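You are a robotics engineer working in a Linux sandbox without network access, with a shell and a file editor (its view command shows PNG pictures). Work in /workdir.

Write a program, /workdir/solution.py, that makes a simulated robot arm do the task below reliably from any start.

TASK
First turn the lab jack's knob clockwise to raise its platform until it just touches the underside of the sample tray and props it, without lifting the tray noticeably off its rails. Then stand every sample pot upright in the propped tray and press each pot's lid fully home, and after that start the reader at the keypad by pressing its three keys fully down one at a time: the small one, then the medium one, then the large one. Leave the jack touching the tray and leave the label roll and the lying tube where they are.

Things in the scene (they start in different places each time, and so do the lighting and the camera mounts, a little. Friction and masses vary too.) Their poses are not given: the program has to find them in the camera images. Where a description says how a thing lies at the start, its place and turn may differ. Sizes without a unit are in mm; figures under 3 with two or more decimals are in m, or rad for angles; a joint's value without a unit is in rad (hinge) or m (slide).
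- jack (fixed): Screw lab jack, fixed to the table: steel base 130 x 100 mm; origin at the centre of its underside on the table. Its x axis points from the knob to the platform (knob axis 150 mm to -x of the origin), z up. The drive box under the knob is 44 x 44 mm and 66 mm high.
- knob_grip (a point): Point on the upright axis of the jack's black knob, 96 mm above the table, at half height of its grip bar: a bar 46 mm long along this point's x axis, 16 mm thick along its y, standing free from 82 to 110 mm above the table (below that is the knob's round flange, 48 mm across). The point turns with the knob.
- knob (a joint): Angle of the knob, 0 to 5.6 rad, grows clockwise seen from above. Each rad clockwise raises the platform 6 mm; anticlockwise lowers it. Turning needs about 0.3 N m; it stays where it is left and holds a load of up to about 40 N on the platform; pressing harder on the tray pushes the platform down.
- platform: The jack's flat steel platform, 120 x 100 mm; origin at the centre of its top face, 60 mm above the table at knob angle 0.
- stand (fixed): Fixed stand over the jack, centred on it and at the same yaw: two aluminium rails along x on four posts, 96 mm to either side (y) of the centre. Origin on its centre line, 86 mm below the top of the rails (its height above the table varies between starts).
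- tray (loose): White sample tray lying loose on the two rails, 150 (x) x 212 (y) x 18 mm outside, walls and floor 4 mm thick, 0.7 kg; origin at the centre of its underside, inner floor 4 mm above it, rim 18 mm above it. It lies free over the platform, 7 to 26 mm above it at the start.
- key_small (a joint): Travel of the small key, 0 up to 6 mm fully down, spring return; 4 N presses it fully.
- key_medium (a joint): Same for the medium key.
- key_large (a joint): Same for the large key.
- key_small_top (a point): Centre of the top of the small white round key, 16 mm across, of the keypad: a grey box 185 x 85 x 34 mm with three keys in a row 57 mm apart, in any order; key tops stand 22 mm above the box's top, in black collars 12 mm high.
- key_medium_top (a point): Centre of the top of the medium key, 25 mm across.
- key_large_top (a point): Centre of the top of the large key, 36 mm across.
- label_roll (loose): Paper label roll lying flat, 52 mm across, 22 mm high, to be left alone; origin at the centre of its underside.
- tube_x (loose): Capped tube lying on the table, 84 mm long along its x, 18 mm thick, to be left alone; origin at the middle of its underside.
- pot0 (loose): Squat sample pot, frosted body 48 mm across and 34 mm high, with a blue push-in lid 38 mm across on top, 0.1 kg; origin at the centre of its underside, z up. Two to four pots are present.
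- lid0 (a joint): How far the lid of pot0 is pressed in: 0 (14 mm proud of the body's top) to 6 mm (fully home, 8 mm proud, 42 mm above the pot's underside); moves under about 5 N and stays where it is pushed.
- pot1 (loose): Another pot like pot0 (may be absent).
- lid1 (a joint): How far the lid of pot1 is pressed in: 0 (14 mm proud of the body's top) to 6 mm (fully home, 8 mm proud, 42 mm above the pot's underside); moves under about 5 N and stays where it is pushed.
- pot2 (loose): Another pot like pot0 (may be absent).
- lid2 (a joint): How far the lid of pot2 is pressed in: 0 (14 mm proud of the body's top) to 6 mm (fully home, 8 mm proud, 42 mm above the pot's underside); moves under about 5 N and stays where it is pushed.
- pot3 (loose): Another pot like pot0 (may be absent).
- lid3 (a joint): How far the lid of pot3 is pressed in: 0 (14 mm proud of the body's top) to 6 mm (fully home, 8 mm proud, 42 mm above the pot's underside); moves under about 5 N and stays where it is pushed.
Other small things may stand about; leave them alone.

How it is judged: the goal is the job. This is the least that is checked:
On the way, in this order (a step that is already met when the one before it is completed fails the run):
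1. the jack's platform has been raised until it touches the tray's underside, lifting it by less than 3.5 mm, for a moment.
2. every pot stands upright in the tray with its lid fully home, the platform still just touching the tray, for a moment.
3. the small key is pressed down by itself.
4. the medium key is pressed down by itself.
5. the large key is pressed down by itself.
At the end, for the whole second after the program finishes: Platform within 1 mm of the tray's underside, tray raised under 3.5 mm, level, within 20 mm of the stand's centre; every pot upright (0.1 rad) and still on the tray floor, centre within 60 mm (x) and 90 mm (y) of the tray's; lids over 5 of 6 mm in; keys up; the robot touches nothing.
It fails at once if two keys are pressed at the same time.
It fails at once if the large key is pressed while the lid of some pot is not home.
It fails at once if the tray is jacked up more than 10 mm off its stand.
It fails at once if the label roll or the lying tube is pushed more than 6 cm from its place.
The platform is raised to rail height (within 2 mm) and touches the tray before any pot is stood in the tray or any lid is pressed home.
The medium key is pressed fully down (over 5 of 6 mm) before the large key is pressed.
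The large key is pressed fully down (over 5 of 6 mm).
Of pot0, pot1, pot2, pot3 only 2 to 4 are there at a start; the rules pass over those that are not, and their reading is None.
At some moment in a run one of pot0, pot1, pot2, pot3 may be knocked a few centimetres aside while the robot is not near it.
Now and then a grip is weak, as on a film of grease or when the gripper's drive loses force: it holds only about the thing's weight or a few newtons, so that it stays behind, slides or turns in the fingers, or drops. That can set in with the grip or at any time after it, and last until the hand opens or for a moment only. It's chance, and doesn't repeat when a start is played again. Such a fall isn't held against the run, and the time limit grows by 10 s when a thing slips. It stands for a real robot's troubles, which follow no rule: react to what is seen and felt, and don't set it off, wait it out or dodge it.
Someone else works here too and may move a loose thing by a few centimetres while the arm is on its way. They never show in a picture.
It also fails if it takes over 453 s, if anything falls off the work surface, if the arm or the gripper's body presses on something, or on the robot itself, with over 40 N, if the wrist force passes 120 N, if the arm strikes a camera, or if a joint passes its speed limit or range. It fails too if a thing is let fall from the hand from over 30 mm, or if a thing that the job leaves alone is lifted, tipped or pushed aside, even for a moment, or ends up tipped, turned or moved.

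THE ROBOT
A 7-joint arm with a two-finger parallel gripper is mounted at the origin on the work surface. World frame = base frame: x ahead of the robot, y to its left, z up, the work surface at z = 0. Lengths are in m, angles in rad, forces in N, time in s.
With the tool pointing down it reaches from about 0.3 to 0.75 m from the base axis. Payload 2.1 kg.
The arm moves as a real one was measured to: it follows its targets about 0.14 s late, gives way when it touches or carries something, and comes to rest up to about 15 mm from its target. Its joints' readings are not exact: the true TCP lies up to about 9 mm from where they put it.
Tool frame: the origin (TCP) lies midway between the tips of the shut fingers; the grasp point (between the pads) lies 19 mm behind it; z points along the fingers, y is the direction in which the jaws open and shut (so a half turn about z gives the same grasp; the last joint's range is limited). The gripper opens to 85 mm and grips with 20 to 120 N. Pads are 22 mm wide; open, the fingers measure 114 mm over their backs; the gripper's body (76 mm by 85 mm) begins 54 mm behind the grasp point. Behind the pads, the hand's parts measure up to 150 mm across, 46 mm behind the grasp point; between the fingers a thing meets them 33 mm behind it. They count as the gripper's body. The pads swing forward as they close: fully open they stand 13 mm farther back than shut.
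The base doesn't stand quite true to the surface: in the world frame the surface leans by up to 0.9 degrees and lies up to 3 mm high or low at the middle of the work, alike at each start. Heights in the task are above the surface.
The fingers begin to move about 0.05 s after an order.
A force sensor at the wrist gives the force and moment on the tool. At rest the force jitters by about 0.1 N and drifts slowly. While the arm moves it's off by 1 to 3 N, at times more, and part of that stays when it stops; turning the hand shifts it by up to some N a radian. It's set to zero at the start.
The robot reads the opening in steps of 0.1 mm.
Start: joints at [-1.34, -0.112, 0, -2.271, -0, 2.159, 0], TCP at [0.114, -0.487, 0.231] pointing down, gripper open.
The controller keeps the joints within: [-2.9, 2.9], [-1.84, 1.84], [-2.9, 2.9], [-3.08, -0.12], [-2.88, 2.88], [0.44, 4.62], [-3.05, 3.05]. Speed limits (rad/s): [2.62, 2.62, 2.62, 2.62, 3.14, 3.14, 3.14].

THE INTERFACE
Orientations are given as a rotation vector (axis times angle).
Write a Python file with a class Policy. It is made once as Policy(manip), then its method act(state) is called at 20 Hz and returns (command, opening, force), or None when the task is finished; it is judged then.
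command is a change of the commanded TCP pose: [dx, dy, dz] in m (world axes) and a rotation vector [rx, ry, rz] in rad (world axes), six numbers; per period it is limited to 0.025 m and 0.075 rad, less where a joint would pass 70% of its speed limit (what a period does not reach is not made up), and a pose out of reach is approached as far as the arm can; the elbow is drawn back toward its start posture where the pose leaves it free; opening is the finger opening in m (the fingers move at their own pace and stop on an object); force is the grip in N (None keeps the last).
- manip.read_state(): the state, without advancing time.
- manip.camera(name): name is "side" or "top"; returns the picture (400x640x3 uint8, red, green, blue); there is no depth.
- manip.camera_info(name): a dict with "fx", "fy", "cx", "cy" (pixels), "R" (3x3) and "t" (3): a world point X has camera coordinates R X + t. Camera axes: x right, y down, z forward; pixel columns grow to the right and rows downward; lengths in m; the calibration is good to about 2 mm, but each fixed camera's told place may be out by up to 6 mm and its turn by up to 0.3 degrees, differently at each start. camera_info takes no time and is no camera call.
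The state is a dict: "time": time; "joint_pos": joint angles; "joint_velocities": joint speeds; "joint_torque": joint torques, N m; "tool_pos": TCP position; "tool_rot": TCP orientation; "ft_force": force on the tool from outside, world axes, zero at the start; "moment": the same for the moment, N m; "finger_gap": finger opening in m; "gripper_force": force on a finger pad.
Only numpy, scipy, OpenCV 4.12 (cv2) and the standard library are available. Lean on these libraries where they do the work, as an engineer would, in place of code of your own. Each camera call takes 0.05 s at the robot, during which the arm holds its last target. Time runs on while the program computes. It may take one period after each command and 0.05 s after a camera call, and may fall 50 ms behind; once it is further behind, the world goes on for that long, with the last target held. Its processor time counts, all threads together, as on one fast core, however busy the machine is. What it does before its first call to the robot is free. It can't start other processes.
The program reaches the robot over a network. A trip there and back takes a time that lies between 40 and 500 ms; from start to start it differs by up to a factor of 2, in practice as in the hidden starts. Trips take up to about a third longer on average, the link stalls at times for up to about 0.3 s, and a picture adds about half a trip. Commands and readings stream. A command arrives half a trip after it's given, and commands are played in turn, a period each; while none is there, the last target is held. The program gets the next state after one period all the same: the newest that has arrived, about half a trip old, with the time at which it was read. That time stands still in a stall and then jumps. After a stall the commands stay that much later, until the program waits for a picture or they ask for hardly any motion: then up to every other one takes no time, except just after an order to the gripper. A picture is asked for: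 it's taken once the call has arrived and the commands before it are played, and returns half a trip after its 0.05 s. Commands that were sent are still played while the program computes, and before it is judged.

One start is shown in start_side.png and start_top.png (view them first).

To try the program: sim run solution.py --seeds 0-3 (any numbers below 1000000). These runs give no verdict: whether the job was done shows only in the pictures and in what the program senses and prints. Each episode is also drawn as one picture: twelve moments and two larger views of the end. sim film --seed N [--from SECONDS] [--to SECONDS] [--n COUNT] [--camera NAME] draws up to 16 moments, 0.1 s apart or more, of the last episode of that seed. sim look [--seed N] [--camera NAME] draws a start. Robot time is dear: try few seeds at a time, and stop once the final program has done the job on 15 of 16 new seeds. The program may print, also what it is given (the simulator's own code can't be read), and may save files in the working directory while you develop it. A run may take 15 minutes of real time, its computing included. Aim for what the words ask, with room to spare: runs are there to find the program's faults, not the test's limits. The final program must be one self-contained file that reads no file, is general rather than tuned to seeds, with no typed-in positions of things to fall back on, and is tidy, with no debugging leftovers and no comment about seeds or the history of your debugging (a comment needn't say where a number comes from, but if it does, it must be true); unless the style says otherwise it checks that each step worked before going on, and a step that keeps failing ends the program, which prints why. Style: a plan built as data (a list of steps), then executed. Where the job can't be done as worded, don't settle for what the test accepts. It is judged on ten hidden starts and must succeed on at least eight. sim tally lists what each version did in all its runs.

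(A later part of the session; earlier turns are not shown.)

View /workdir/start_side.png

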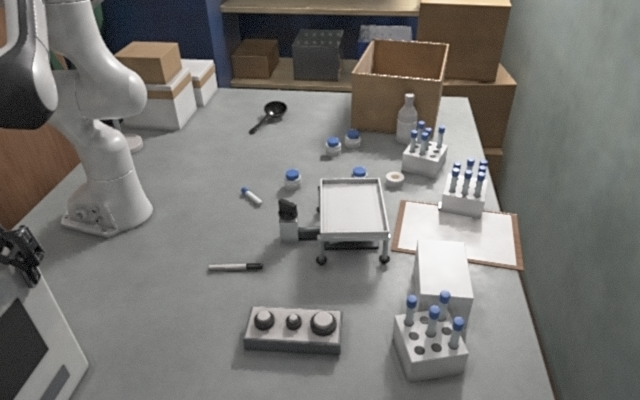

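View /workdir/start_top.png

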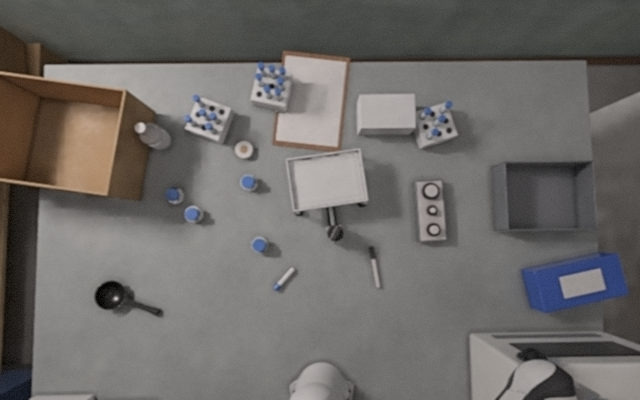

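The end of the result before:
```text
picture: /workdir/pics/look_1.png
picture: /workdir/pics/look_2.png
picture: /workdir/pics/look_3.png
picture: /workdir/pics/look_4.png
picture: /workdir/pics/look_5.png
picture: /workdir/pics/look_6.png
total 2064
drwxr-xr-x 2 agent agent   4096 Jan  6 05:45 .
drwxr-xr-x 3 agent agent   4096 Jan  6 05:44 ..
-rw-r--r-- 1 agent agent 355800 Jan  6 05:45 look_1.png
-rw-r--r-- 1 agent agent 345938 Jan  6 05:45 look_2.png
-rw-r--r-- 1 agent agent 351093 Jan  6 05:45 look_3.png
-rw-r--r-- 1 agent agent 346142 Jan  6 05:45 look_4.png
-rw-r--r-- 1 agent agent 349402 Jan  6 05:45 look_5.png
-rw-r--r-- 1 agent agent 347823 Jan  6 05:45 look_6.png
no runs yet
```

```bash
cd /workdir; mkdir -p data dev; cat > dev/grab.py <<'E'
import numpy as np, pickle, time, os
class Policy:
    def __init__(s,m):
        s.m=m
    def act(s,st):
        d={'state':st}
        for c in('top','side'):
            d[c]=[s.m.camera(c) for i in range(3)]; d[c+'_info']=s.m.camera_info(c)
        n=len([f for f in os.listdir('/workdir/data') if f.startswith('g')])
        pickle.dump(d,open('/workdir/data/g%d_%d.pkl'%(n,os.getpid()),'wb'))
        print(st, d['top_info'], d['side_info'], s.m.read_state()['time'])
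        return None
E
time sim run dev/grab.py --seeds 0-1; ls data pics
```

```text
seed 0: ran (4.47 s)
  peaks (forces smoothed over 0.04 s; joint_speed as a share of its limit): {'wrist_N': 0.06, 'joint_speed': 0.0}
  printed:
    {'time': 0.0, 'joint_pos': array([-1.34000532e+00, -1.12254328e-01,  1.02787715e-05, -2.27105551e+00,
           -1.92305875e-07,  2.15903498e+00,  9.98126581e-06]), 'joint_velocities': array([-0.00369865, -0.00142796, -0.00299302, -0.00016304,  0.00174396,
            0.00616359,  0.00116853]), 'joint_torque': array([ 2.87491128e-01, -2.65494831e+01,  2.22713121e-01,  2.28365762e+01,
            6.63306787e-01,  2.39113421e+00, -2.13473149e-02]), 'tool_pos': array([ 0.11435991, -0.48666206,  0.2315117 ]), 'tool_rot': array([ 2.46232892e+00, -1.95080034e+00,  2.86569074e-04]), 'ft_force': array([0., 0., 0.]), 'moment': array([-0.00220189, -0.00142426, -0.00331199]), 'gripper_force': 0.0, 'finger_gap': 0.085405} {'fx': 407.0397819591911, 'fy': 407.0397819591911, 'cx': 318.82770718214255, 'cy': 200.5024822337448, 'R': array([[-7.34723032e-03, -9.99972761e-01, -7.03592588e-04],
           [-9.98688671e-01,  7.37344147e-03, -5.06613392e-02],
           [ 5.06651471e-02,  3.30449419e-04, -9.98715642e-01]]), 't': array([0.00332629, 0.53770776, 1.18733694])} {'fx': 469.2187297449095, 'fy': 469.2187297449095, 'cx': 327.41749048817206, 'cy': 202.51212306066262, 'R': array([[ 0.99055339,  0.13707624, -0.00375318],
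           [ 0.07848959, -0.58920704, -0.80416071],
           [-0.11244272,  0.79626953, -0.59440009]]), 't': array([-0.53047031,  0.01839536,  1.24054645])} 3.025
seed 1: ran (3.7 s)
  peaks (forces smoothed over 0.04 s; joint_speed as a share of its limit): {'wrist_N': 0.06, 'joint_speed': 0.0}
  printed:
    {'time': 0.0, 'joint_pos': array([-1.33999884e+00, -1.12248388e-01,  1.23906295e-06, -2.27106197e+00,
            1.63877615e-06,  2.15905213e+00, -2.83085738e-06]), 'joint_velocities': array([-3.15701570e-03, -5.24113015e-05,  4.07361911e-03,  3.04122447e-03,
            2.20889879e-03,  3.35210234e-03,  2.22968610e-03]), 'joint_torque': array([ 2.88185521e-01, -2.65443161e+01,  2.25197058e-01,  2.28427268e+01,
            6.67909434e-01,  2.39311868e+00, -2.14282153e-02]), 'tool_pos': array([ 0.11435946, -0.48666367,  0.23150732]), 'tool_rot': array([ 2.46233723e+00, -1.95078830e+00,  2.94892211e-04]), 'ft_force': array([0., 0., 0.]), 'moment': array([ 0.0032683 , -0.00747773,  0.00221236]), 'gripper_force': 0.0, 'finger_gap': 0.085405} {'fx': 407.0397819591911, 'fy': 407.0397819591911, 'cx': 318.82770718214255, 'cy': 200.5024822337448, 'R': array([[-0.02019496, -0.99978409, -0.00489342],
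           [-0.99795481,  0.02045443, -0.06056245],
           [ 0.06064946,  0.00366036, -0.99815242]]), 't': array([0.02479938, 0.53324098, 1.20416395])} {'fx': 469.2187297449095, 'fy': 469.2187297449095, 'cx': 327.41749048817206, 'cy': 202.51212306066262, 'R': array([[ 0.99269118,  0.1157455 , -0.0341643 ],
           [ 0.04307658, -0.60428281, -0.79560461],
           [-0.11273255,  0.788318  , -0.60485213]]), 't': array([-0.52926506,  0.04199345,  1.23884703])} 2.2667
2 run
data:
g0_1185.pkl
g1_1184.pkl

pics:
look_1.png
look_2.png
look_3.png
look_4.png
look_5.png
look_6.png

real	0m4.954s
user	0m0.028s
sys	0m0.011s
```

```bash
cd /workdir; rm data/*; sed -i "s/        print(st.*/        print(s.m.read_state()['time'])/; s/range(3)/range(2)/" dev/grab.py; for s in $(seq 0 23); do sim run dev/grab.py --seeds $s | head -1; mv data/g*.pkl data/s$s.pkl; done
cat > dev/mont.py <<'E'
import pickle,cv2,numpy as np
for cam in('top','side'):
  for k in range(4):
    ims=[pickle.load(open(f'data/s{s}.pkl','rb'))[cam][0][...,::-1] for s in range(6*k,6*k+6)]
    cv2.imwrite(f'pics/m_{cam}{k}.png',np.vstack([np.hstack(ims[i:i+2]) for i in(0,2,4)]))
E
python3 dev/mont.py
```

View /workdir/pics/m_top0.png

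View /workdir/pics/m_side0.png

```text
seed 0: ran (3.4 s)
seed 1: ran (2.9 s)
seed 2: ran (2.73 s)
seed 3: ran (3.76 s)
seed 4: ran (3.36 s)
seed 5: ran (3.35 s)
seed 6: ran (3.6 s)
seed 7: ran (2.93 s)
seed 8: ran (3.16 s)
seed 9: ran (3.39 s)
seed 10: ran (3.51 s)
seed 11: ran (3.41 s)
seed 12: ran (2.88 s)
seed 13: ran (3.3 s)
seed 14: ran (3.79 s)
seed 15: ran (2.99 s)
seed 16: ran (3.52 s)
seed 17: ran (2.88 s)
seed 18: ran (3.33 s)
seed 19: ran (2.95 s)
seed 20: ran (2.72 s)
seed 21: ran (3.16 s)
seed 22: ran (3.08 s)
seed 23: ran (3.16 s)
```

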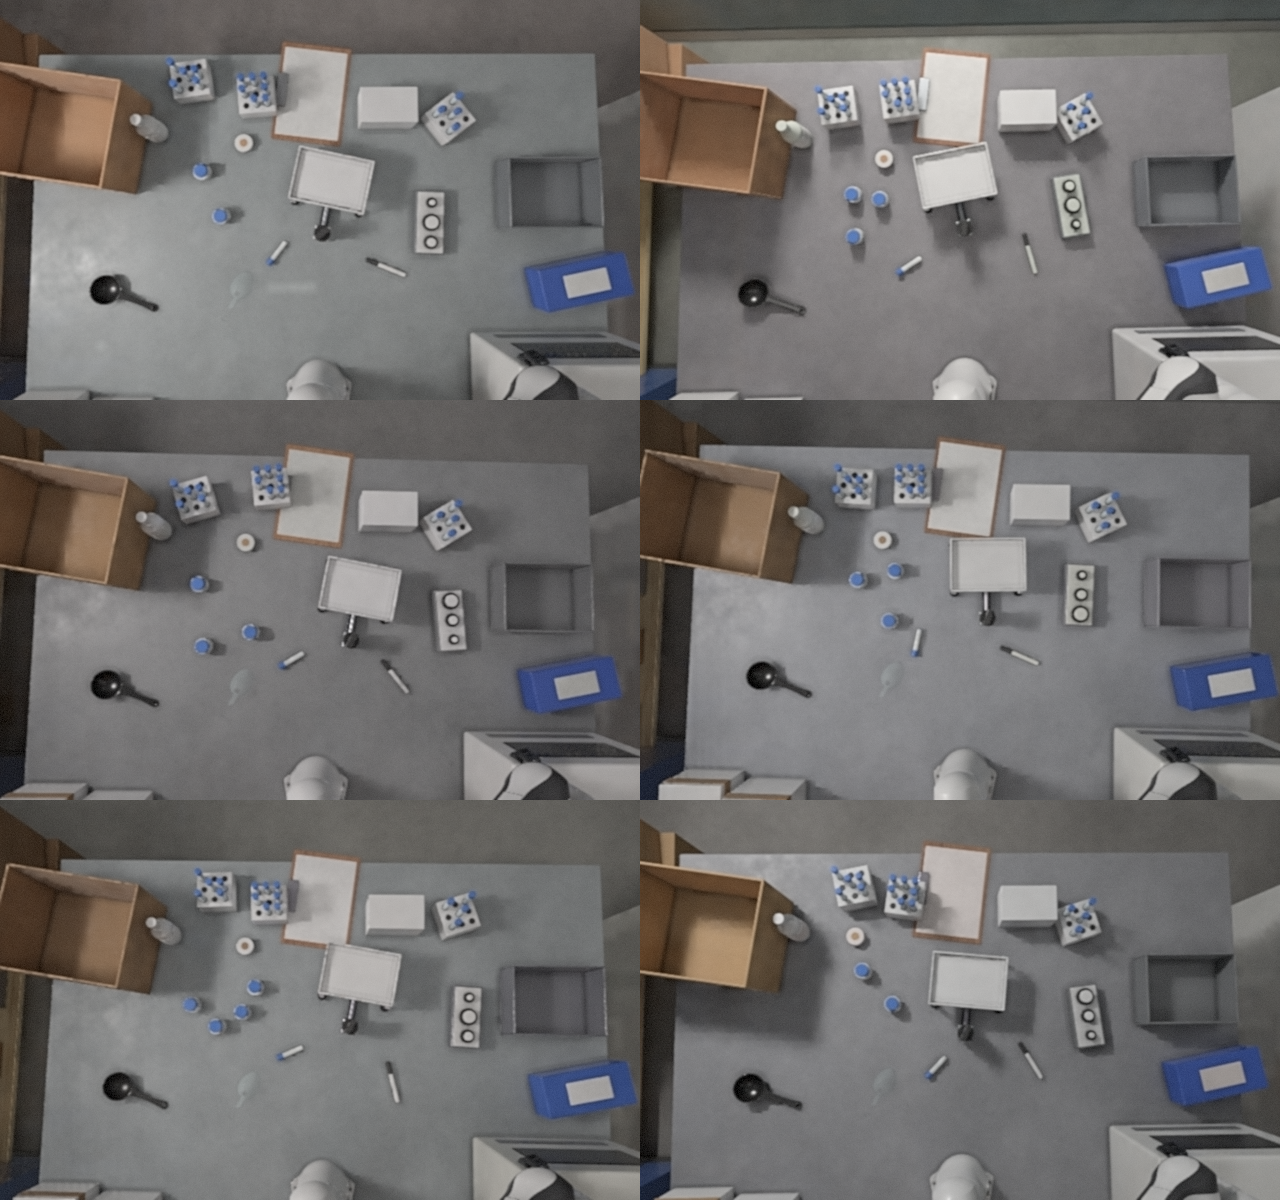

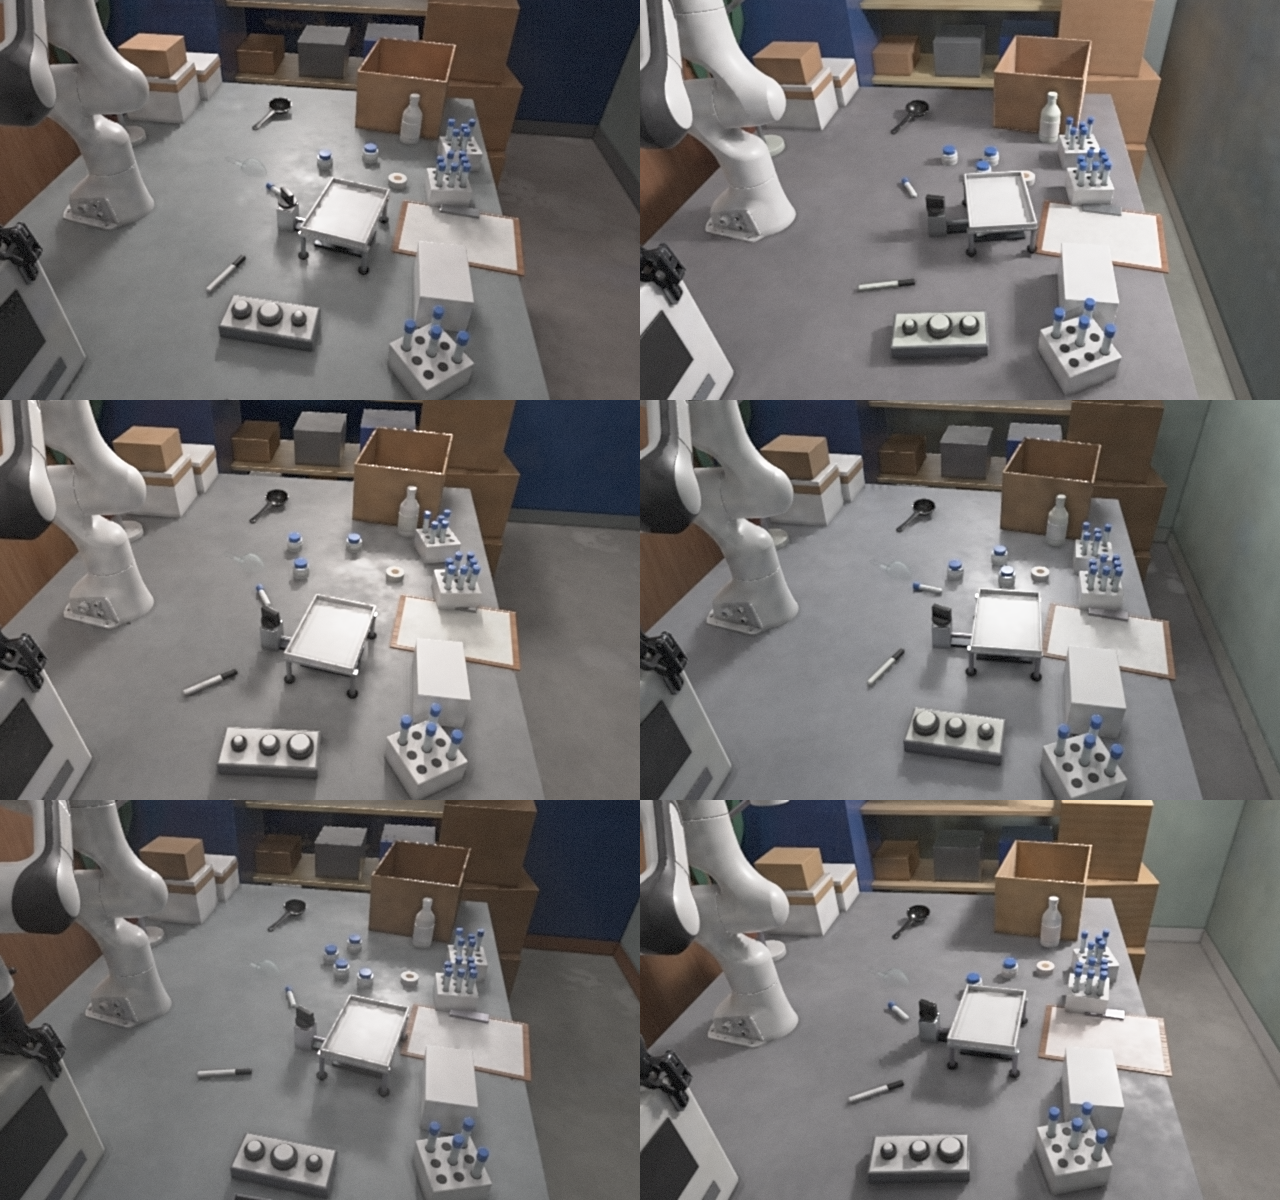

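```bash
cd /workdir; cat > dev/zoom.py <<'E'
import pickle,cv2,numpy as np
def proj(i,X):
    c=i['R']@X+i['t']; return np.array([i['fx']*c[0]/c[2]+i['cx'],i['fy']*c[1]/c[2]+i['cy']])
for cam,hw,hh in(('top',60,60),('side',80,65)):
  ims=[]
  for s in range(6):
    d=pickle.load(open(f'data/s{s}.pkl','rb'))
    u,v=proj(d[cam+'_info'],np.array([.51,-.06,.07])).astype(int)
    im=np.mean(d[cam],0).astype(np.uint8)[...,::-1]
    ims.append(cv2.resize(im[v-hh:v+hh,u-hw:u+hw],None,fx=4,fy=4,interpolation=cv2.INTER_CUBIC))
    print(cam,-d[cam+'_info']['R'].T@d[cam+'_info']['t'], np.std(d[cam][0].astype(float)-d[cam][1]))
  cv2.imwrite(f'pics/z_{cam}.png',np.vstack([np.hstack(ims[i:i+3]) for i in(0,3)]))
E
python3 dev/zoom.py
```

View /workdir/pics/z_top.png

View /workdir/pics/z_side.png

View /workdir/pics/m_top1.png

```text
top [ 4.76870490e-01 -1.03091401e-03  1.21305531e+00] 2.6994467997832365
top [0.45961932 0.00947922 1.23435489] 2.6412564387646436
top [0.47111208 0.02641901 1.23957632] 2.960556734605461
top [0.48415151 0.00961838 1.2402803 ] 2.831399967495437
top [ 0.46071586 -0.00363359  1.23769217] 2.8221500425426402
top [0.46946455 0.02134878 1.22533243] 2.880615693810894
side [ 0.66350574 -0.90425579  0.7501828 ] 3.378739885493525
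side [ 0.66324622 -0.88996944  0.76464748] 2.8617852320147033
side [ 0.65978179 -0.88610239  0.78645888] 3.0956545525226837
side [ 0.64306245 -0.88040396  0.7511947 ] 3.0265724008710864
side [ 0.67905279 -0.91715503  0.77892107] 3.2732259783821154
side [ 0.64633803 -0.89329677  0.77028663] 2.9147452876070203
```

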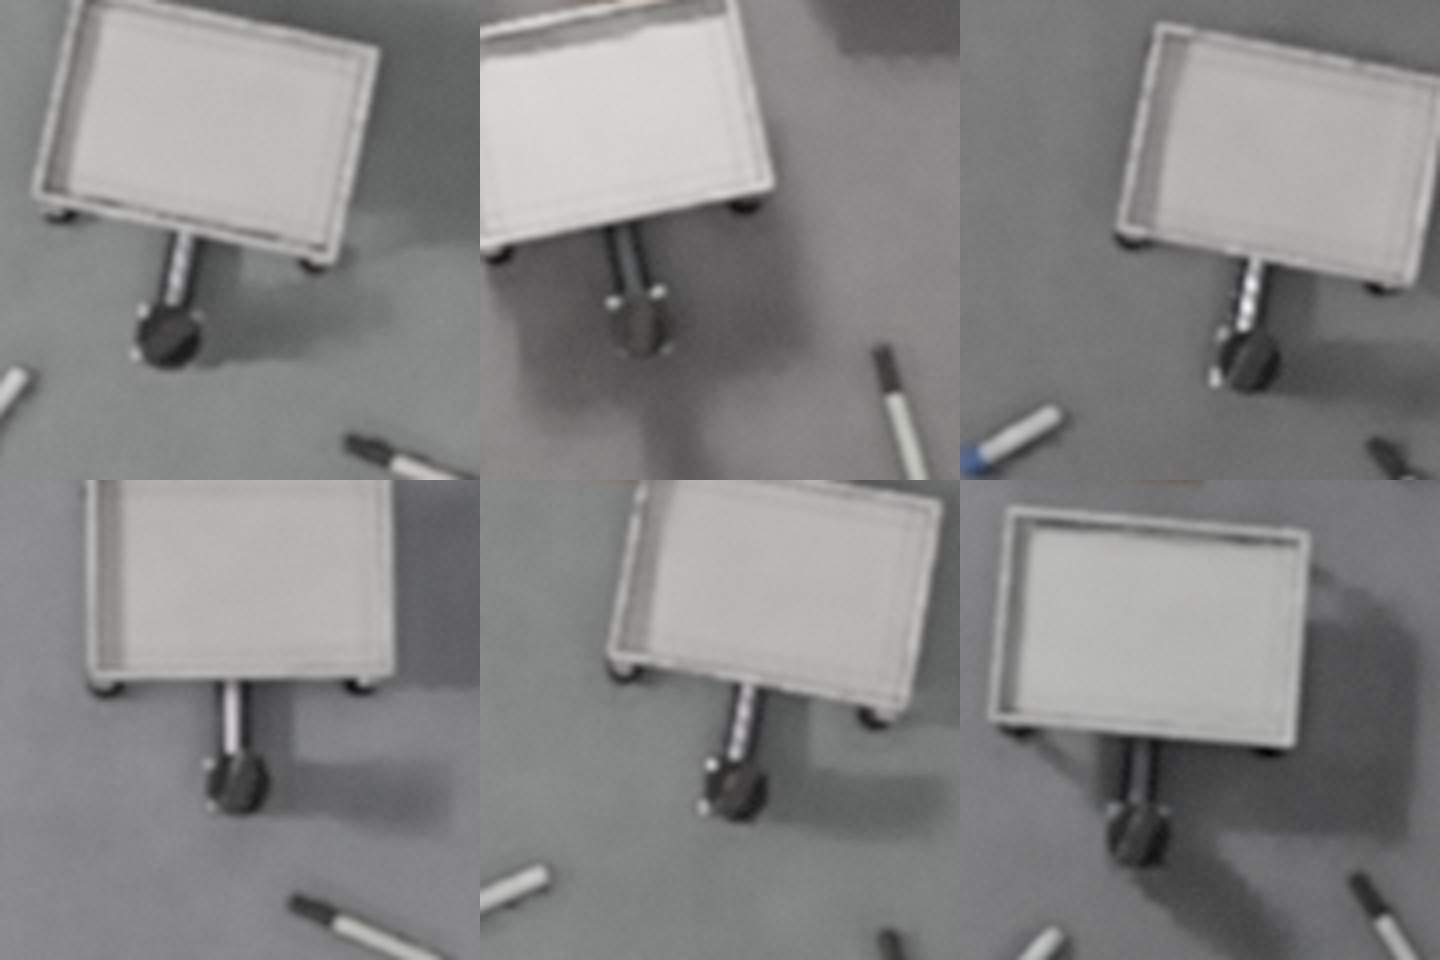

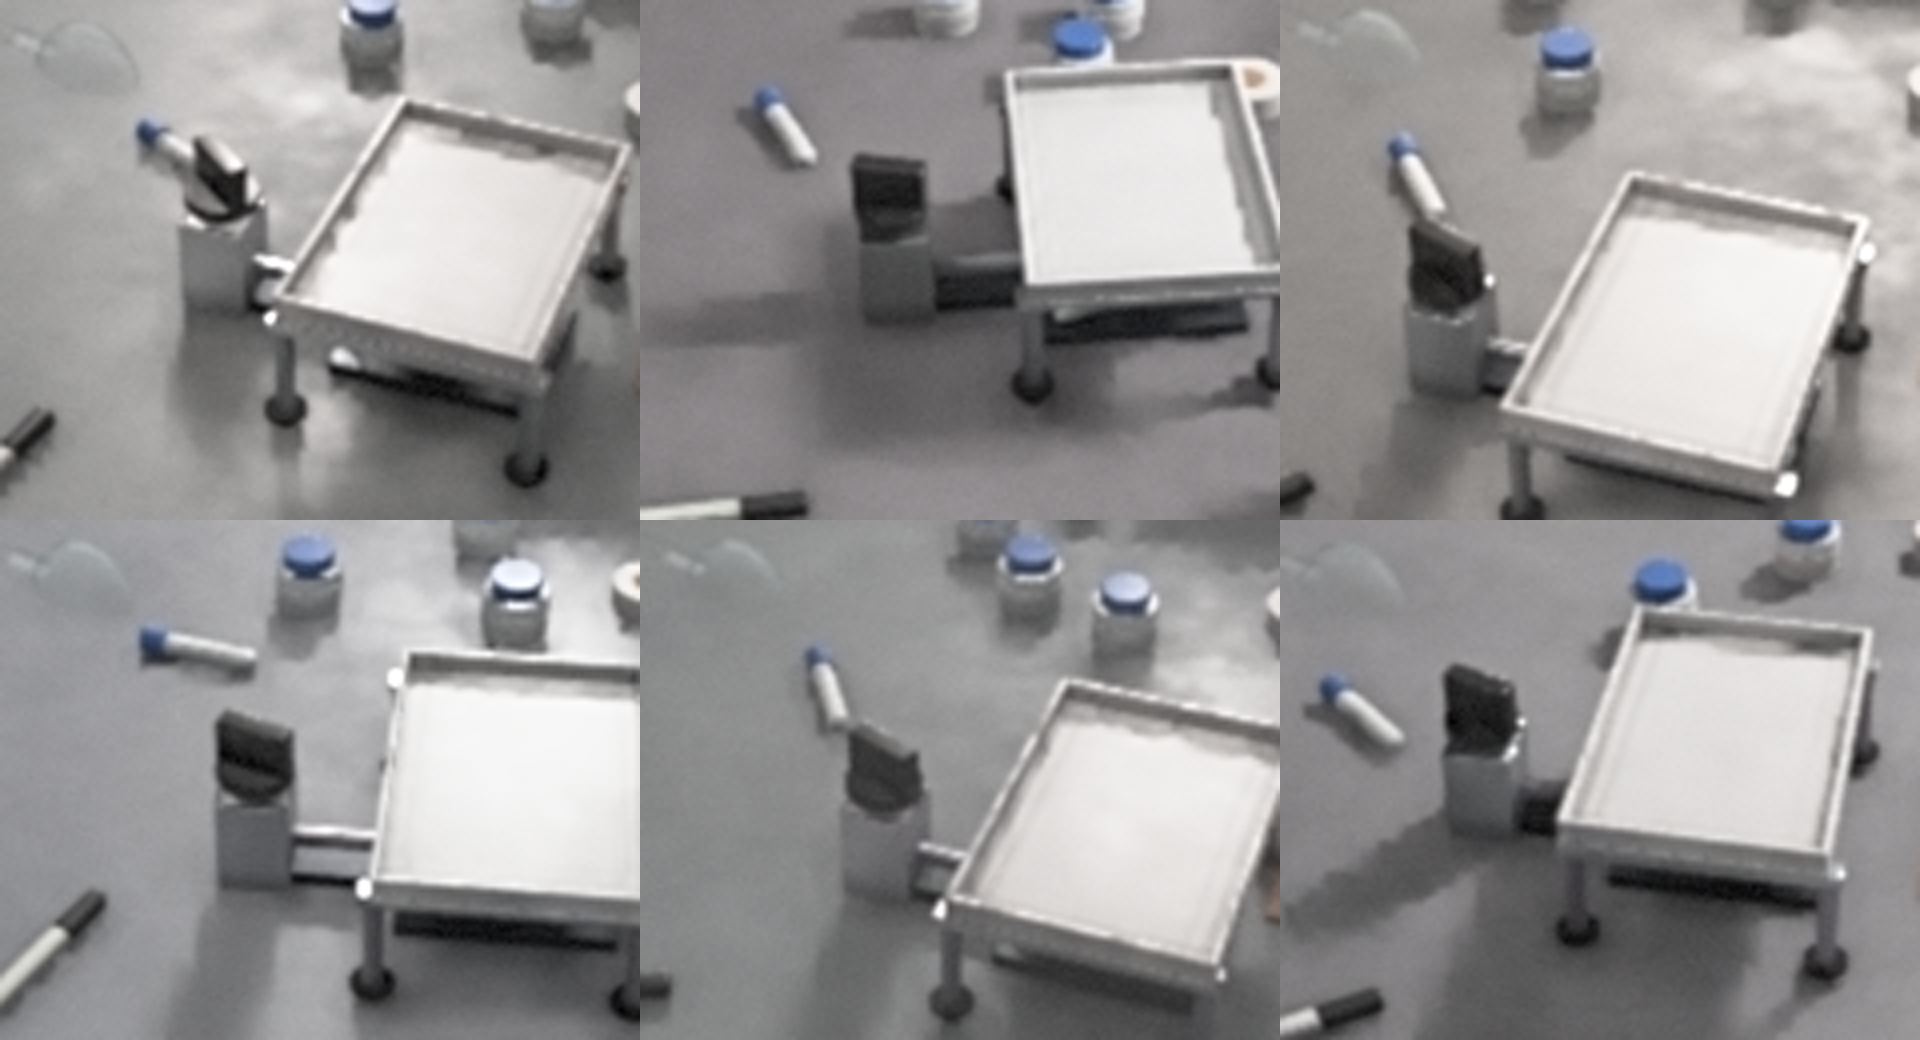

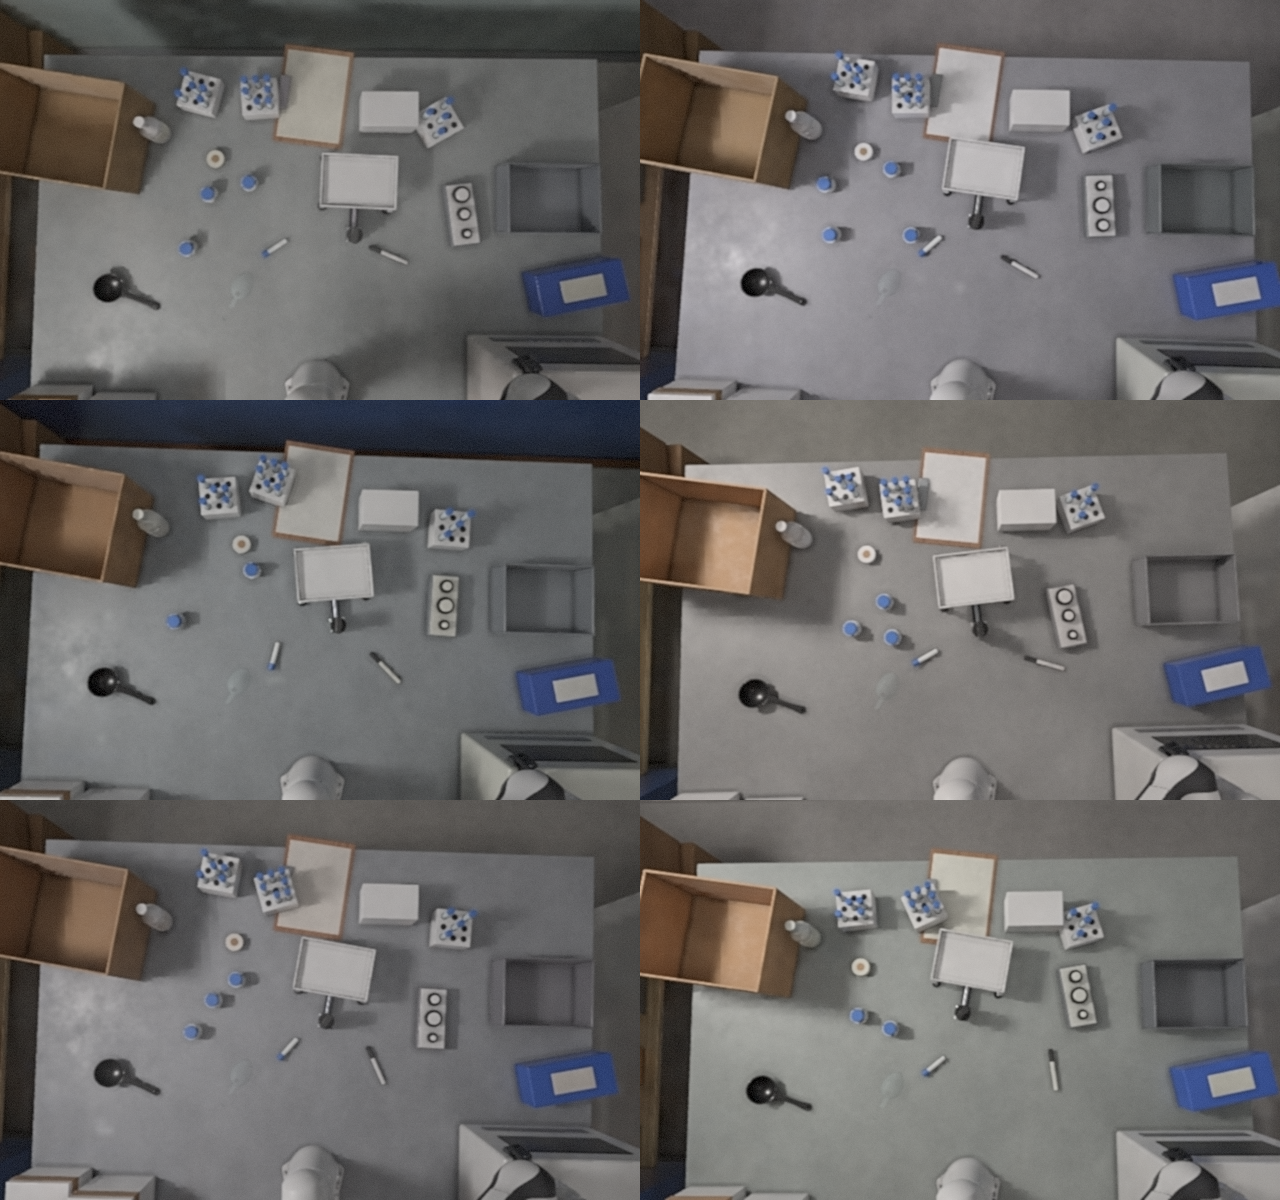

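```bash
cd /workdir; cat > dev/zoom2.py <<'E'
import pickle,cv2,numpy as np
def rect(im,i,z,x0,x1,y0,y1,res):
    X,Y=np.meshgrid(np.arange(x1,x0,-res),np.arange(y1,y0,-res),indexing='ij')
    c=np.stack([X,Y,np.full_like(X,z)],-1)@i['R'].T+i['t']
    return cv2.remap(im,(i['fx']*c[...,0]/c[...,2]+i['cx']).astype('f'),(i['fy']*c[...,1]/c[...,2]+i['cy']).astype('f'),cv2.INTER_CUBIC)
a=[];b=[]
for s in range(24):
    d=pickle.load(open(f'data/s{s}.pkl','rb'))
    im=np.mean(d['top'],0).astype(np.uint8)[...,::-1].copy()
    a.append(rect(im,d['top_info'],.05,.3,.62,-.5,-.24,.0012))
    b.append(rect(im,d['top_info'],.05,.25,.75,.03,.5,.0016))
cv2.imwrite('pics/k.png',np.vstack([np.hstack(a[i:i+8]) for i in(0,8,16)]))
cv2.imwrite('pics/p.png',np.vstack([np.hstack(b[i:i+6]) for i in(0,6,12,18)]))
E
python3 dev/zoom2.py
```

View /workdir/pics/k.png

View /workdir/pics/p.png

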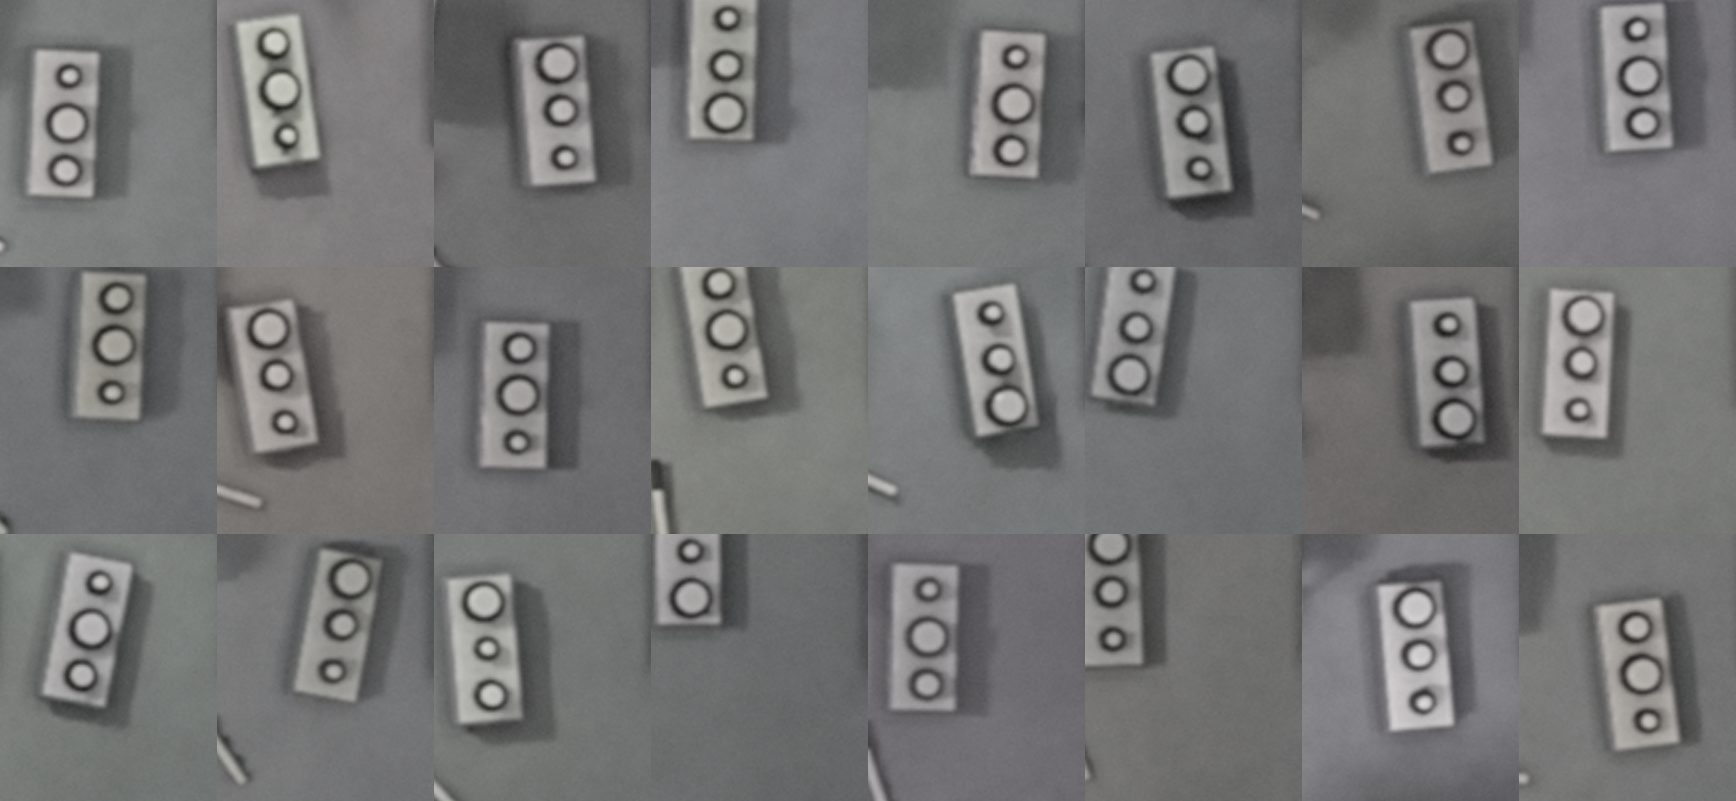

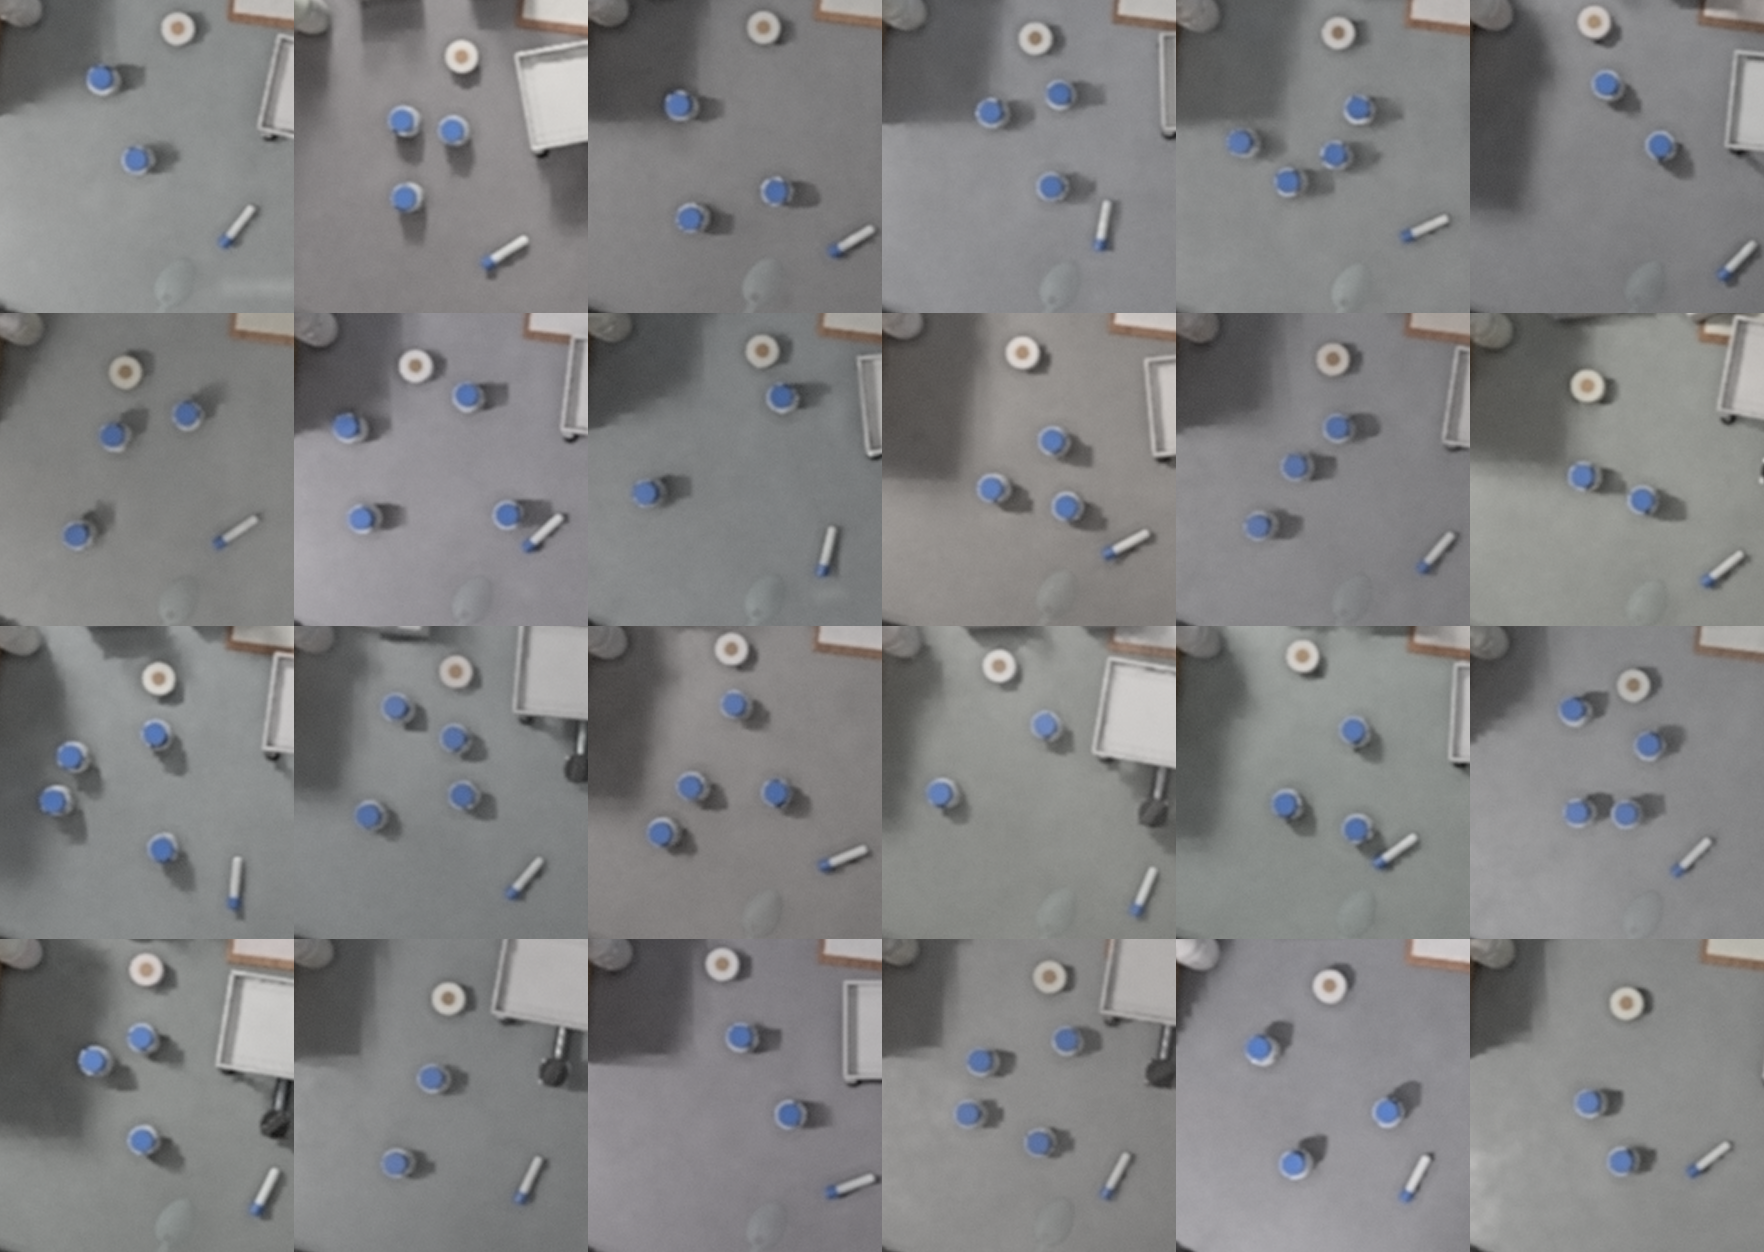

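```bash
cd /workdir; cat > dev/vision.py <<'E'
import itertools

import cv2
import numpy as np
from scipy import ndimage, optimize
from scipy.spatial.transform import Rotation

# Sizes from the task description (m).
TRAY_X, TRAY_Y, TRAY_RIM, TRAY_FLOOR = 0.150, 0.212, 0.018, 0.004
KNOB_OFFSET, KNOB_RADIUS, FLANGE_TOP, BAR_TOP = 0.150, 0.024, 0.082, 0.110
BAR_LENGTH, BAR_WIDTH, JACK_PITCH = 0.046, 0.016, 0.006
POT_RADIUS, LID_RADIUS, POT_HEIGHT, POT_CLOSED = 0.024, 0.019, 0.048, 0.042
KEY_RADII = {"small": 0.008, "medium": 0.0125, "large": 0.018}
KEY_PITCH, KEY_TOP, COLLAR_TOP, KEY_TRAVEL = 0.057, 0.056, 0.046, 0.006
RIM_GUESS = 0.100           # rough height of the tray's rim
REACH = (0.25, 0.78)        # distances from the base at which things are sought


class StepFailed(Exception):
    """A step did not have the effect it should have had."""


def unit(angle):
    return np.array([np.cos(angle), np.sin(angle)])


def turned(xy, angle):
    c, s = np.cos(angle), np.sin(angle)
    return np.asarray(xy) @ np.array([[c, s], [-s, c]])


def at_height(xy, z):
    xy = np.asarray(xy, float)
    return np.concatenate([xy, np.full(xy.shape[:-1] + (1,), z)], -1)


def circle(radius, count=32):
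    return radius * unit(np.linspace(0, 2 * np.pi, count, endpoint=False)).T


def refine(score, start, steps):
    """Local maximum of score near start; steps gives the scale of each variable."""
    start, steps = np.asarray(start, float), np.asarray(steps, float)
    simplex = np.vstack([np.zeros(len(start)), np.eye(len(start))])
    best = optimize.minimize(lambda u: -score(start + u * steps), simplex[0], method="Nelder-Mead",
                             options={"initial_simplex": simplex, "xatol": 0.02, "fatol": 1e9})
    return start + best.x * steps


# ---------------------------------------------------------------- vision

class Picture:
    """A camera picture with its calibration."""

    def __init__(self, rgb, info):
        self.rgb = np.asarray(rgb, np.float32)
        self.grey = self.rgb.mean(2)
        self.log = np.log(self.grey + 15)
        self.blue = (self.rgb[..., 2] - self.rgb[..., 0]) / (self.rgb.sum(2) / 3 + 30)
        self.R, self.t = np.asarray(info["R"]), np.asarray(info["t"])
        self.focal = np.array([info["fx"], info["fy"]])
        self.centre = np.array([info["cx"], info["cy"]])
        self.eye = -self.R.T @ self.t

    def project(self, points):
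        local = np.asarray(points) @ self.R.T + self.t
        return local[..., :2] / local[..., 2:] * self.focal + self.centre

    def sample(self, layer, points):
        uv = self.project(points)
        return ndimage.map_coordinates(layer, [uv[..., 1], uv[..., 0]], order=1, mode="nearest")

    def plan_view(self, layer, z, step):
        """The layer as seen on the level plane at height z, and the xy of each of its cells."""
        grid = np.stack(np.meshgrid(np.arange(0.1, 0.95, step), np.arange(-0.7, 0.7, step),
                                    indexing="ij"), -1)
        uv = self.project(at_height(grid, z)).astype(np.float32)
        return cv2.remap(layer, uv, None, cv2.INTER_LINEAR, borderMode=cv2.BORDER_REPLICATE), grid

    def slide(self, xy, z_from, z_to):
        """Where the line of sight through a point at one height meets another height."""
        return self.eye[:2] + (xy - self.eye[:2]) * (self.eye[2] - z_to) / (self.eye[2] - z_from)


def in_reach(grid):
    distance = np.linalg.norm(grid, axis=-1)
    return (distance > REACH[0]) & (distance < REACH[1])


def cells(half, step):
    """xy of the cells of a square template."""
    line = np.arange(-round(half / step), round(half / step) + 1) * step
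    return np.stack(np.meshgrid(line, line, indexing="ij"), -1)


def ring_mean(view, step, inner, outer):
    radius = np.linalg.norm(cells(outer + step, step), axis=-1)
    kernel = np.clip((outer - radius) / step + 0.5, 0, 1)
    if inner > 0:
        kernel *= np.clip((radius - inner) / step + 0.5, 0, 1)
    return cv2.filter2D(view, -1, (kernel / kernel.sum()).astype(np.float32))


def shifted(view, offset):
    """The view read at an offset (cells) from each cell."""
    matrix = np.float32([[1, 0, -offset[1]], [0, 1, -offset[0]]])
    return cv2.warpAffine(view, matrix, view.shape[::-1])


def tray_outline(margin, count=14):
    """Points along the tray's four sides, a margin outside the rim's outer edge."""
    along = np.linspace(-0.45, 0.45, count)
    sides = []
    for sign in (-1, 1):
        sides.append(np.c_[np.full(count, sign * (TRAY_X / 2 + margin)), along * TRAY_Y])
        sides.append(np.c_[along * TRAY_X, np.full(count, sign * (TRAY_Y / 2 + margin))])
    return np.array(sides)


def fit_tray(top, xy, yaw):
    inner, outer = tray_outline(-0.002), tray_outline(0.004)

    def contrast(pose):
        a, b = (top.sample(top.log, at_height(turned(ring, pose[2]) + pose[:2], RIM_GUESS))
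                for ring in (inner, outer))
        return np.clip(a - b, -0.1, 0.5).mean()

    pose = refine(contrast, [*xy, yaw], [0.004, 0.004, 0.04])
    return pose[:2], pose[2], contrast(pose)


def find_jack(top):
    """Centre and yaw of the tray, and the knob's axis: a white rectangle beside a black disc."""
    step = 0.005
    view, grid = top.plan_view(top.log, RIM_GUESS, step)
    view = cv2.GaussianBlur(view, (0, 0), 0.7)
    dark = ring_mean(view, step, 0.03, 0.04) - ring_mean(view, step, 0, 0.02)
    dark = ndimage.maximum_filter(np.clip(dark, -1, 0.35), 3)
    inner, outer = tray_outline(-0.006, 5), tray_outline(0.009, 5)
    best = (-np.inf,)
    for yaw in np.arange(-np.pi, np.pi, 0.09):
        score = shifted(dark, -KNOB_OFFSET * unit(yaw) / step)
        for side_in, side_out in zip(turned(inner, yaw) / step, turned(outer, yaw) / step):
            edge = sum(shifted(view, a) - shifted(view, b) for a, b in zip(side_in, side_out))
            score += np.clip(edge / len(side_in), -0.3, 0.4) / 2
        score[~in_reach(grid)] = -np.inf
        cell = np.unravel_index(score.argmax(), score.shape)
        best = max(best, (score[cell], yaw, tuple(grid[cell])))
    centre, yaw, contrast = fit_tray(top, best[2], best[1])
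    if contrast < 0.12:
        raise StepFailed("the tray is not to be seen")

    def knob_edge(xy):
        a, b = (top.sample(top.log, at_height(circle(KNOB_RADIUS + d) + xy, FLANGE_TOP))
                for d in (0.004, -0.004))
        return np.clip(a - b, -0.1, 0.4).mean()

    near = (centre - KNOB_OFFSET * unit(yaw) + cells(0.012, 0.003)).reshape(-1, 2)
    return centre, yaw, refine(knob_edge, max(near, key=knob_edge), [0.002, 0.002])


def find_bar_angle(side, knob):
    """Yaw of the knob's grip bar, from the outline that fits the side picture best."""
    smooth = cv2.GaussianBlur(side.log, (0, 0), 0.6)
    offsets = cells(7, 0.5).reshape(-1, 1, 2)

    def fit(yaw):
        corners = turned(np.array([[1, 1], [1, -1], [-1, -1], [-1, 1]])
                         * [BAR_LENGTH / 2, BAR_WIDTH / 2], yaw) + knob
        solid = np.vstack([at_height(corners, BAR_TOP), at_height(corners, FLANGE_TOP)])
        base = at_height(circle(KNOB_RADIUS, 16) + knob, FLANGE_TOP - 0.01)
        hull = cv2.convexHull(side.project(np.vstack([solid, base])).astype(np.float32))[:, 0]
        points, normals = [], []
        for a, b in zip(hull, np.roll(hull, -1, 0)):
            length = np.linalg.norm(b - a)
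            for share in (np.arange(round(length * 2)) + 0.5) / max(round(length * 2), 1):
                points.append(a + share * (b - a))
                normals.append(np.array([b[1] - a[1], a[0] - b[0]]) / length)
        outside, inside = (ndimage.map_coordinates(
            smooth, np.moveaxis((points + d * np.array(normals) + offsets)[..., ::-1], -1, 0), order=1)
            for d in (0.8, -0.8))
        return np.sqrt(np.abs(outside - inside)).mean(1).max()

    return max(np.arange(-np.pi / 2, np.pi / 2, 0.07), key=fit)


def find_keys(top):
    """xy of the keys' tops by name, and the yaw of their row: white discs in black collars."""
    step = 0.002
    view, grid = top.plan_view(top.log, COLLAR_TOP, step)
    scores = {}
    for name, radius in KEY_RADII.items():
        collar = ring_mean(view, step, radius + 0.001, radius + 0.005)
        score = np.minimum(ring_mean(view, step, max(radius - 0.008, 0), radius - 0.002),
                           ring_mean(view, step, radius + 0.008, radius + 0.011)) - collar
        scores[name] = np.where(in_reach(grid), score, -1)
    peaks = []
    for score in scores.values():
        found = np.argwhere((score == ndimage.maximum_filter(score, 9)) & (score > 0.08))
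        found = sorted(map(tuple, found), key=lambda cell: -score[cell])[:6]
        peaks.append([(score[cell], grid[cell]) for cell in found])
    rows = []
    for trio in itertools.product(*peaks):
        spans = sorted(np.linalg.norm(a[1] - b[1]) for a, b in itertools.combinations(trio, 2))
        if np.allclose(spans, np.array([1, 1, 2]) * KEY_PITCH, atol=0.007):
            rows.append(trio)
    if not rows:
        raise StepFailed("the keypad is not to be seen")
    keys = {}
    for (name, radius), (_, xy) in zip(KEY_RADII.items(), max(rows, key=lambda r: sum(k[0] for k in r))):
        def edge(centre):
            a, b = (top.sample(top.log, at_height(circle(radius + d) + centre, KEY_TOP))
                    for d in (-0.002, 0.002))
            return (a - b).mean()
        keys[name] = refine(edge, top.slide(xy, COLLAR_TOP, KEY_TOP - 0.004), [0.001, 0.001])
    along = keys["large"] - keys["small"]
    return keys, np.arctan2(along[1], along[0])


def find_lids(top, z):
    """xy of the round blue lids, taken to be at height z."""
    step = 0.002
    view, grid = top.plan_view(top.blue, z, step)
    smooth = cv2.GaussianBlur(view, (0, 0), 1)
    disc = cv2.getStructuringElement(cv2.MORPH_ELLIPSE, (13, 13))
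    score = cv2.erode(smooth, disc) - ring_mean(view, step, 0.025, 0.031)
    found = (score == ndimage.maximum_filter(score, 17)) & (score > 0.2) & in_reach(grid)
    lids = []
    for xy in grid[found]:
        def edge(centre):
            a, b = (top.sample(top.blue, at_height(circle(LID_RADIUS + d) + centre, z - 0.003))
                    for d in (-0.004, 0.004))
            return (a - b).mean()
        lids.append(refine(edge, xy, [0.002, 0.002]))
    return lids, score[found], np.sort(score[(score == ndimage.maximum_filter(score, 17))& in_reach(grid)&~found])[-1]
E
cat > dev/tv.py <<'E'
import pickle,time,sys
sys.path.insert(0,'dev')
from vision import *
A=[];B=[]
for s in range(24):
    d=pickle.load(open(f'data/s{s}.pkl','rb'))
    top=Picture(np.mean(d['top'],0),d['top_info']);side=Picture(np.mean(d['side'],0),d['side_info'])
    t=time.process_time()
    c,yaw,k=find_jack(top); t1=time.process_time(); b=find_bar_angle(side,k); t2=time.process_time(); keys,ky=find_keys(top); t3=time.process_time();l,sc,nx=find_lids(top,.048);t4=time.process_time()
    print(s,c.round(3),round(yaw,2),'knob rel',(turned(k-c,-yaw)*1000).round(1),'bar',round(yaw-b,2),[ (v*1000).round() .tolist() for v in keys.values()],sc.round(2),round(nx,2),np.diff([t,t1,t2,t3,t4]).round(2))
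    def draw(p,sets,cen,h,f):
        im=cv2.resize(p.rgb[...,::-1].astype(np.uint8),None,fx=f,fy=f,interpolation=cv2.INTER_CUBIC)
        for P in sets:
            for u in p.project(P.reshape(-1,3)): cv2.circle(im,tuple(((u+.5)*f-.5).round().astype(int)),1,(0,0,255),-1)
        u,v=(p.project(cen)*f).astype(int); return im[v-h[1]*f:v+h[1]*f,u-h[0]*f:u+h[0]*f]
    cs=turned(np.array([[1,1],[1,-1],[-1,-1],[-1,1]])*[.023,.008],b)+k
    A.append(draw(top,[at_height(turned(tray_outline(0),yaw)+c,.1),at_height(circle(.024,12)+k,.082)]+[at_height(v+circle(KEY_RADII[n],6),.056) for n,v in keys.items()]+[at_height(x,.048) for x in l],np.array([.5,0,0]),(160,70),2))
    B.append(draw(side,[at_height(cs,.11)],at_height(k,.09),(20,20),6))
cv2.imwrite('pics/a.png',np.vstack([np.hstack(A[i:i+3]) for i in range(0,24,3)]))
cv2.imwrite('pics/b.png',np.vstack([np.hstack(B[i:i+6]) for i in range(0,24,6)]))
E
python3 dev/tv.py
```

View /workdir/pics/a.png

View /workdir/pics/b.png

```text
Traceback (most recent call last):
  File "/workdir/dev/tv.py", line 9, in <module>
    c,yaw,k=find_jack(top); t1=time.process_time(); b=find_bar_angle(side,k); t2=time.process_time(); keys,ky=find_keys(top); t3=time.process_time();l,sc,nx=find_lids(top,.048);t4=time.process_time()
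            ~~~~~~~~~^^^^^
  File "/workdir/dev/vision.py", line 151, in find_jack
    raise StepFailed("the tray is not to be seen")
vision.StepFailed: the tray is not to be seen
```

```text
The path /workdir/pics/a.png does not exist. Please provide a valid path.
```

```text
The path /workdir/pics/b.png does not exist. Please provide a valid path.
```

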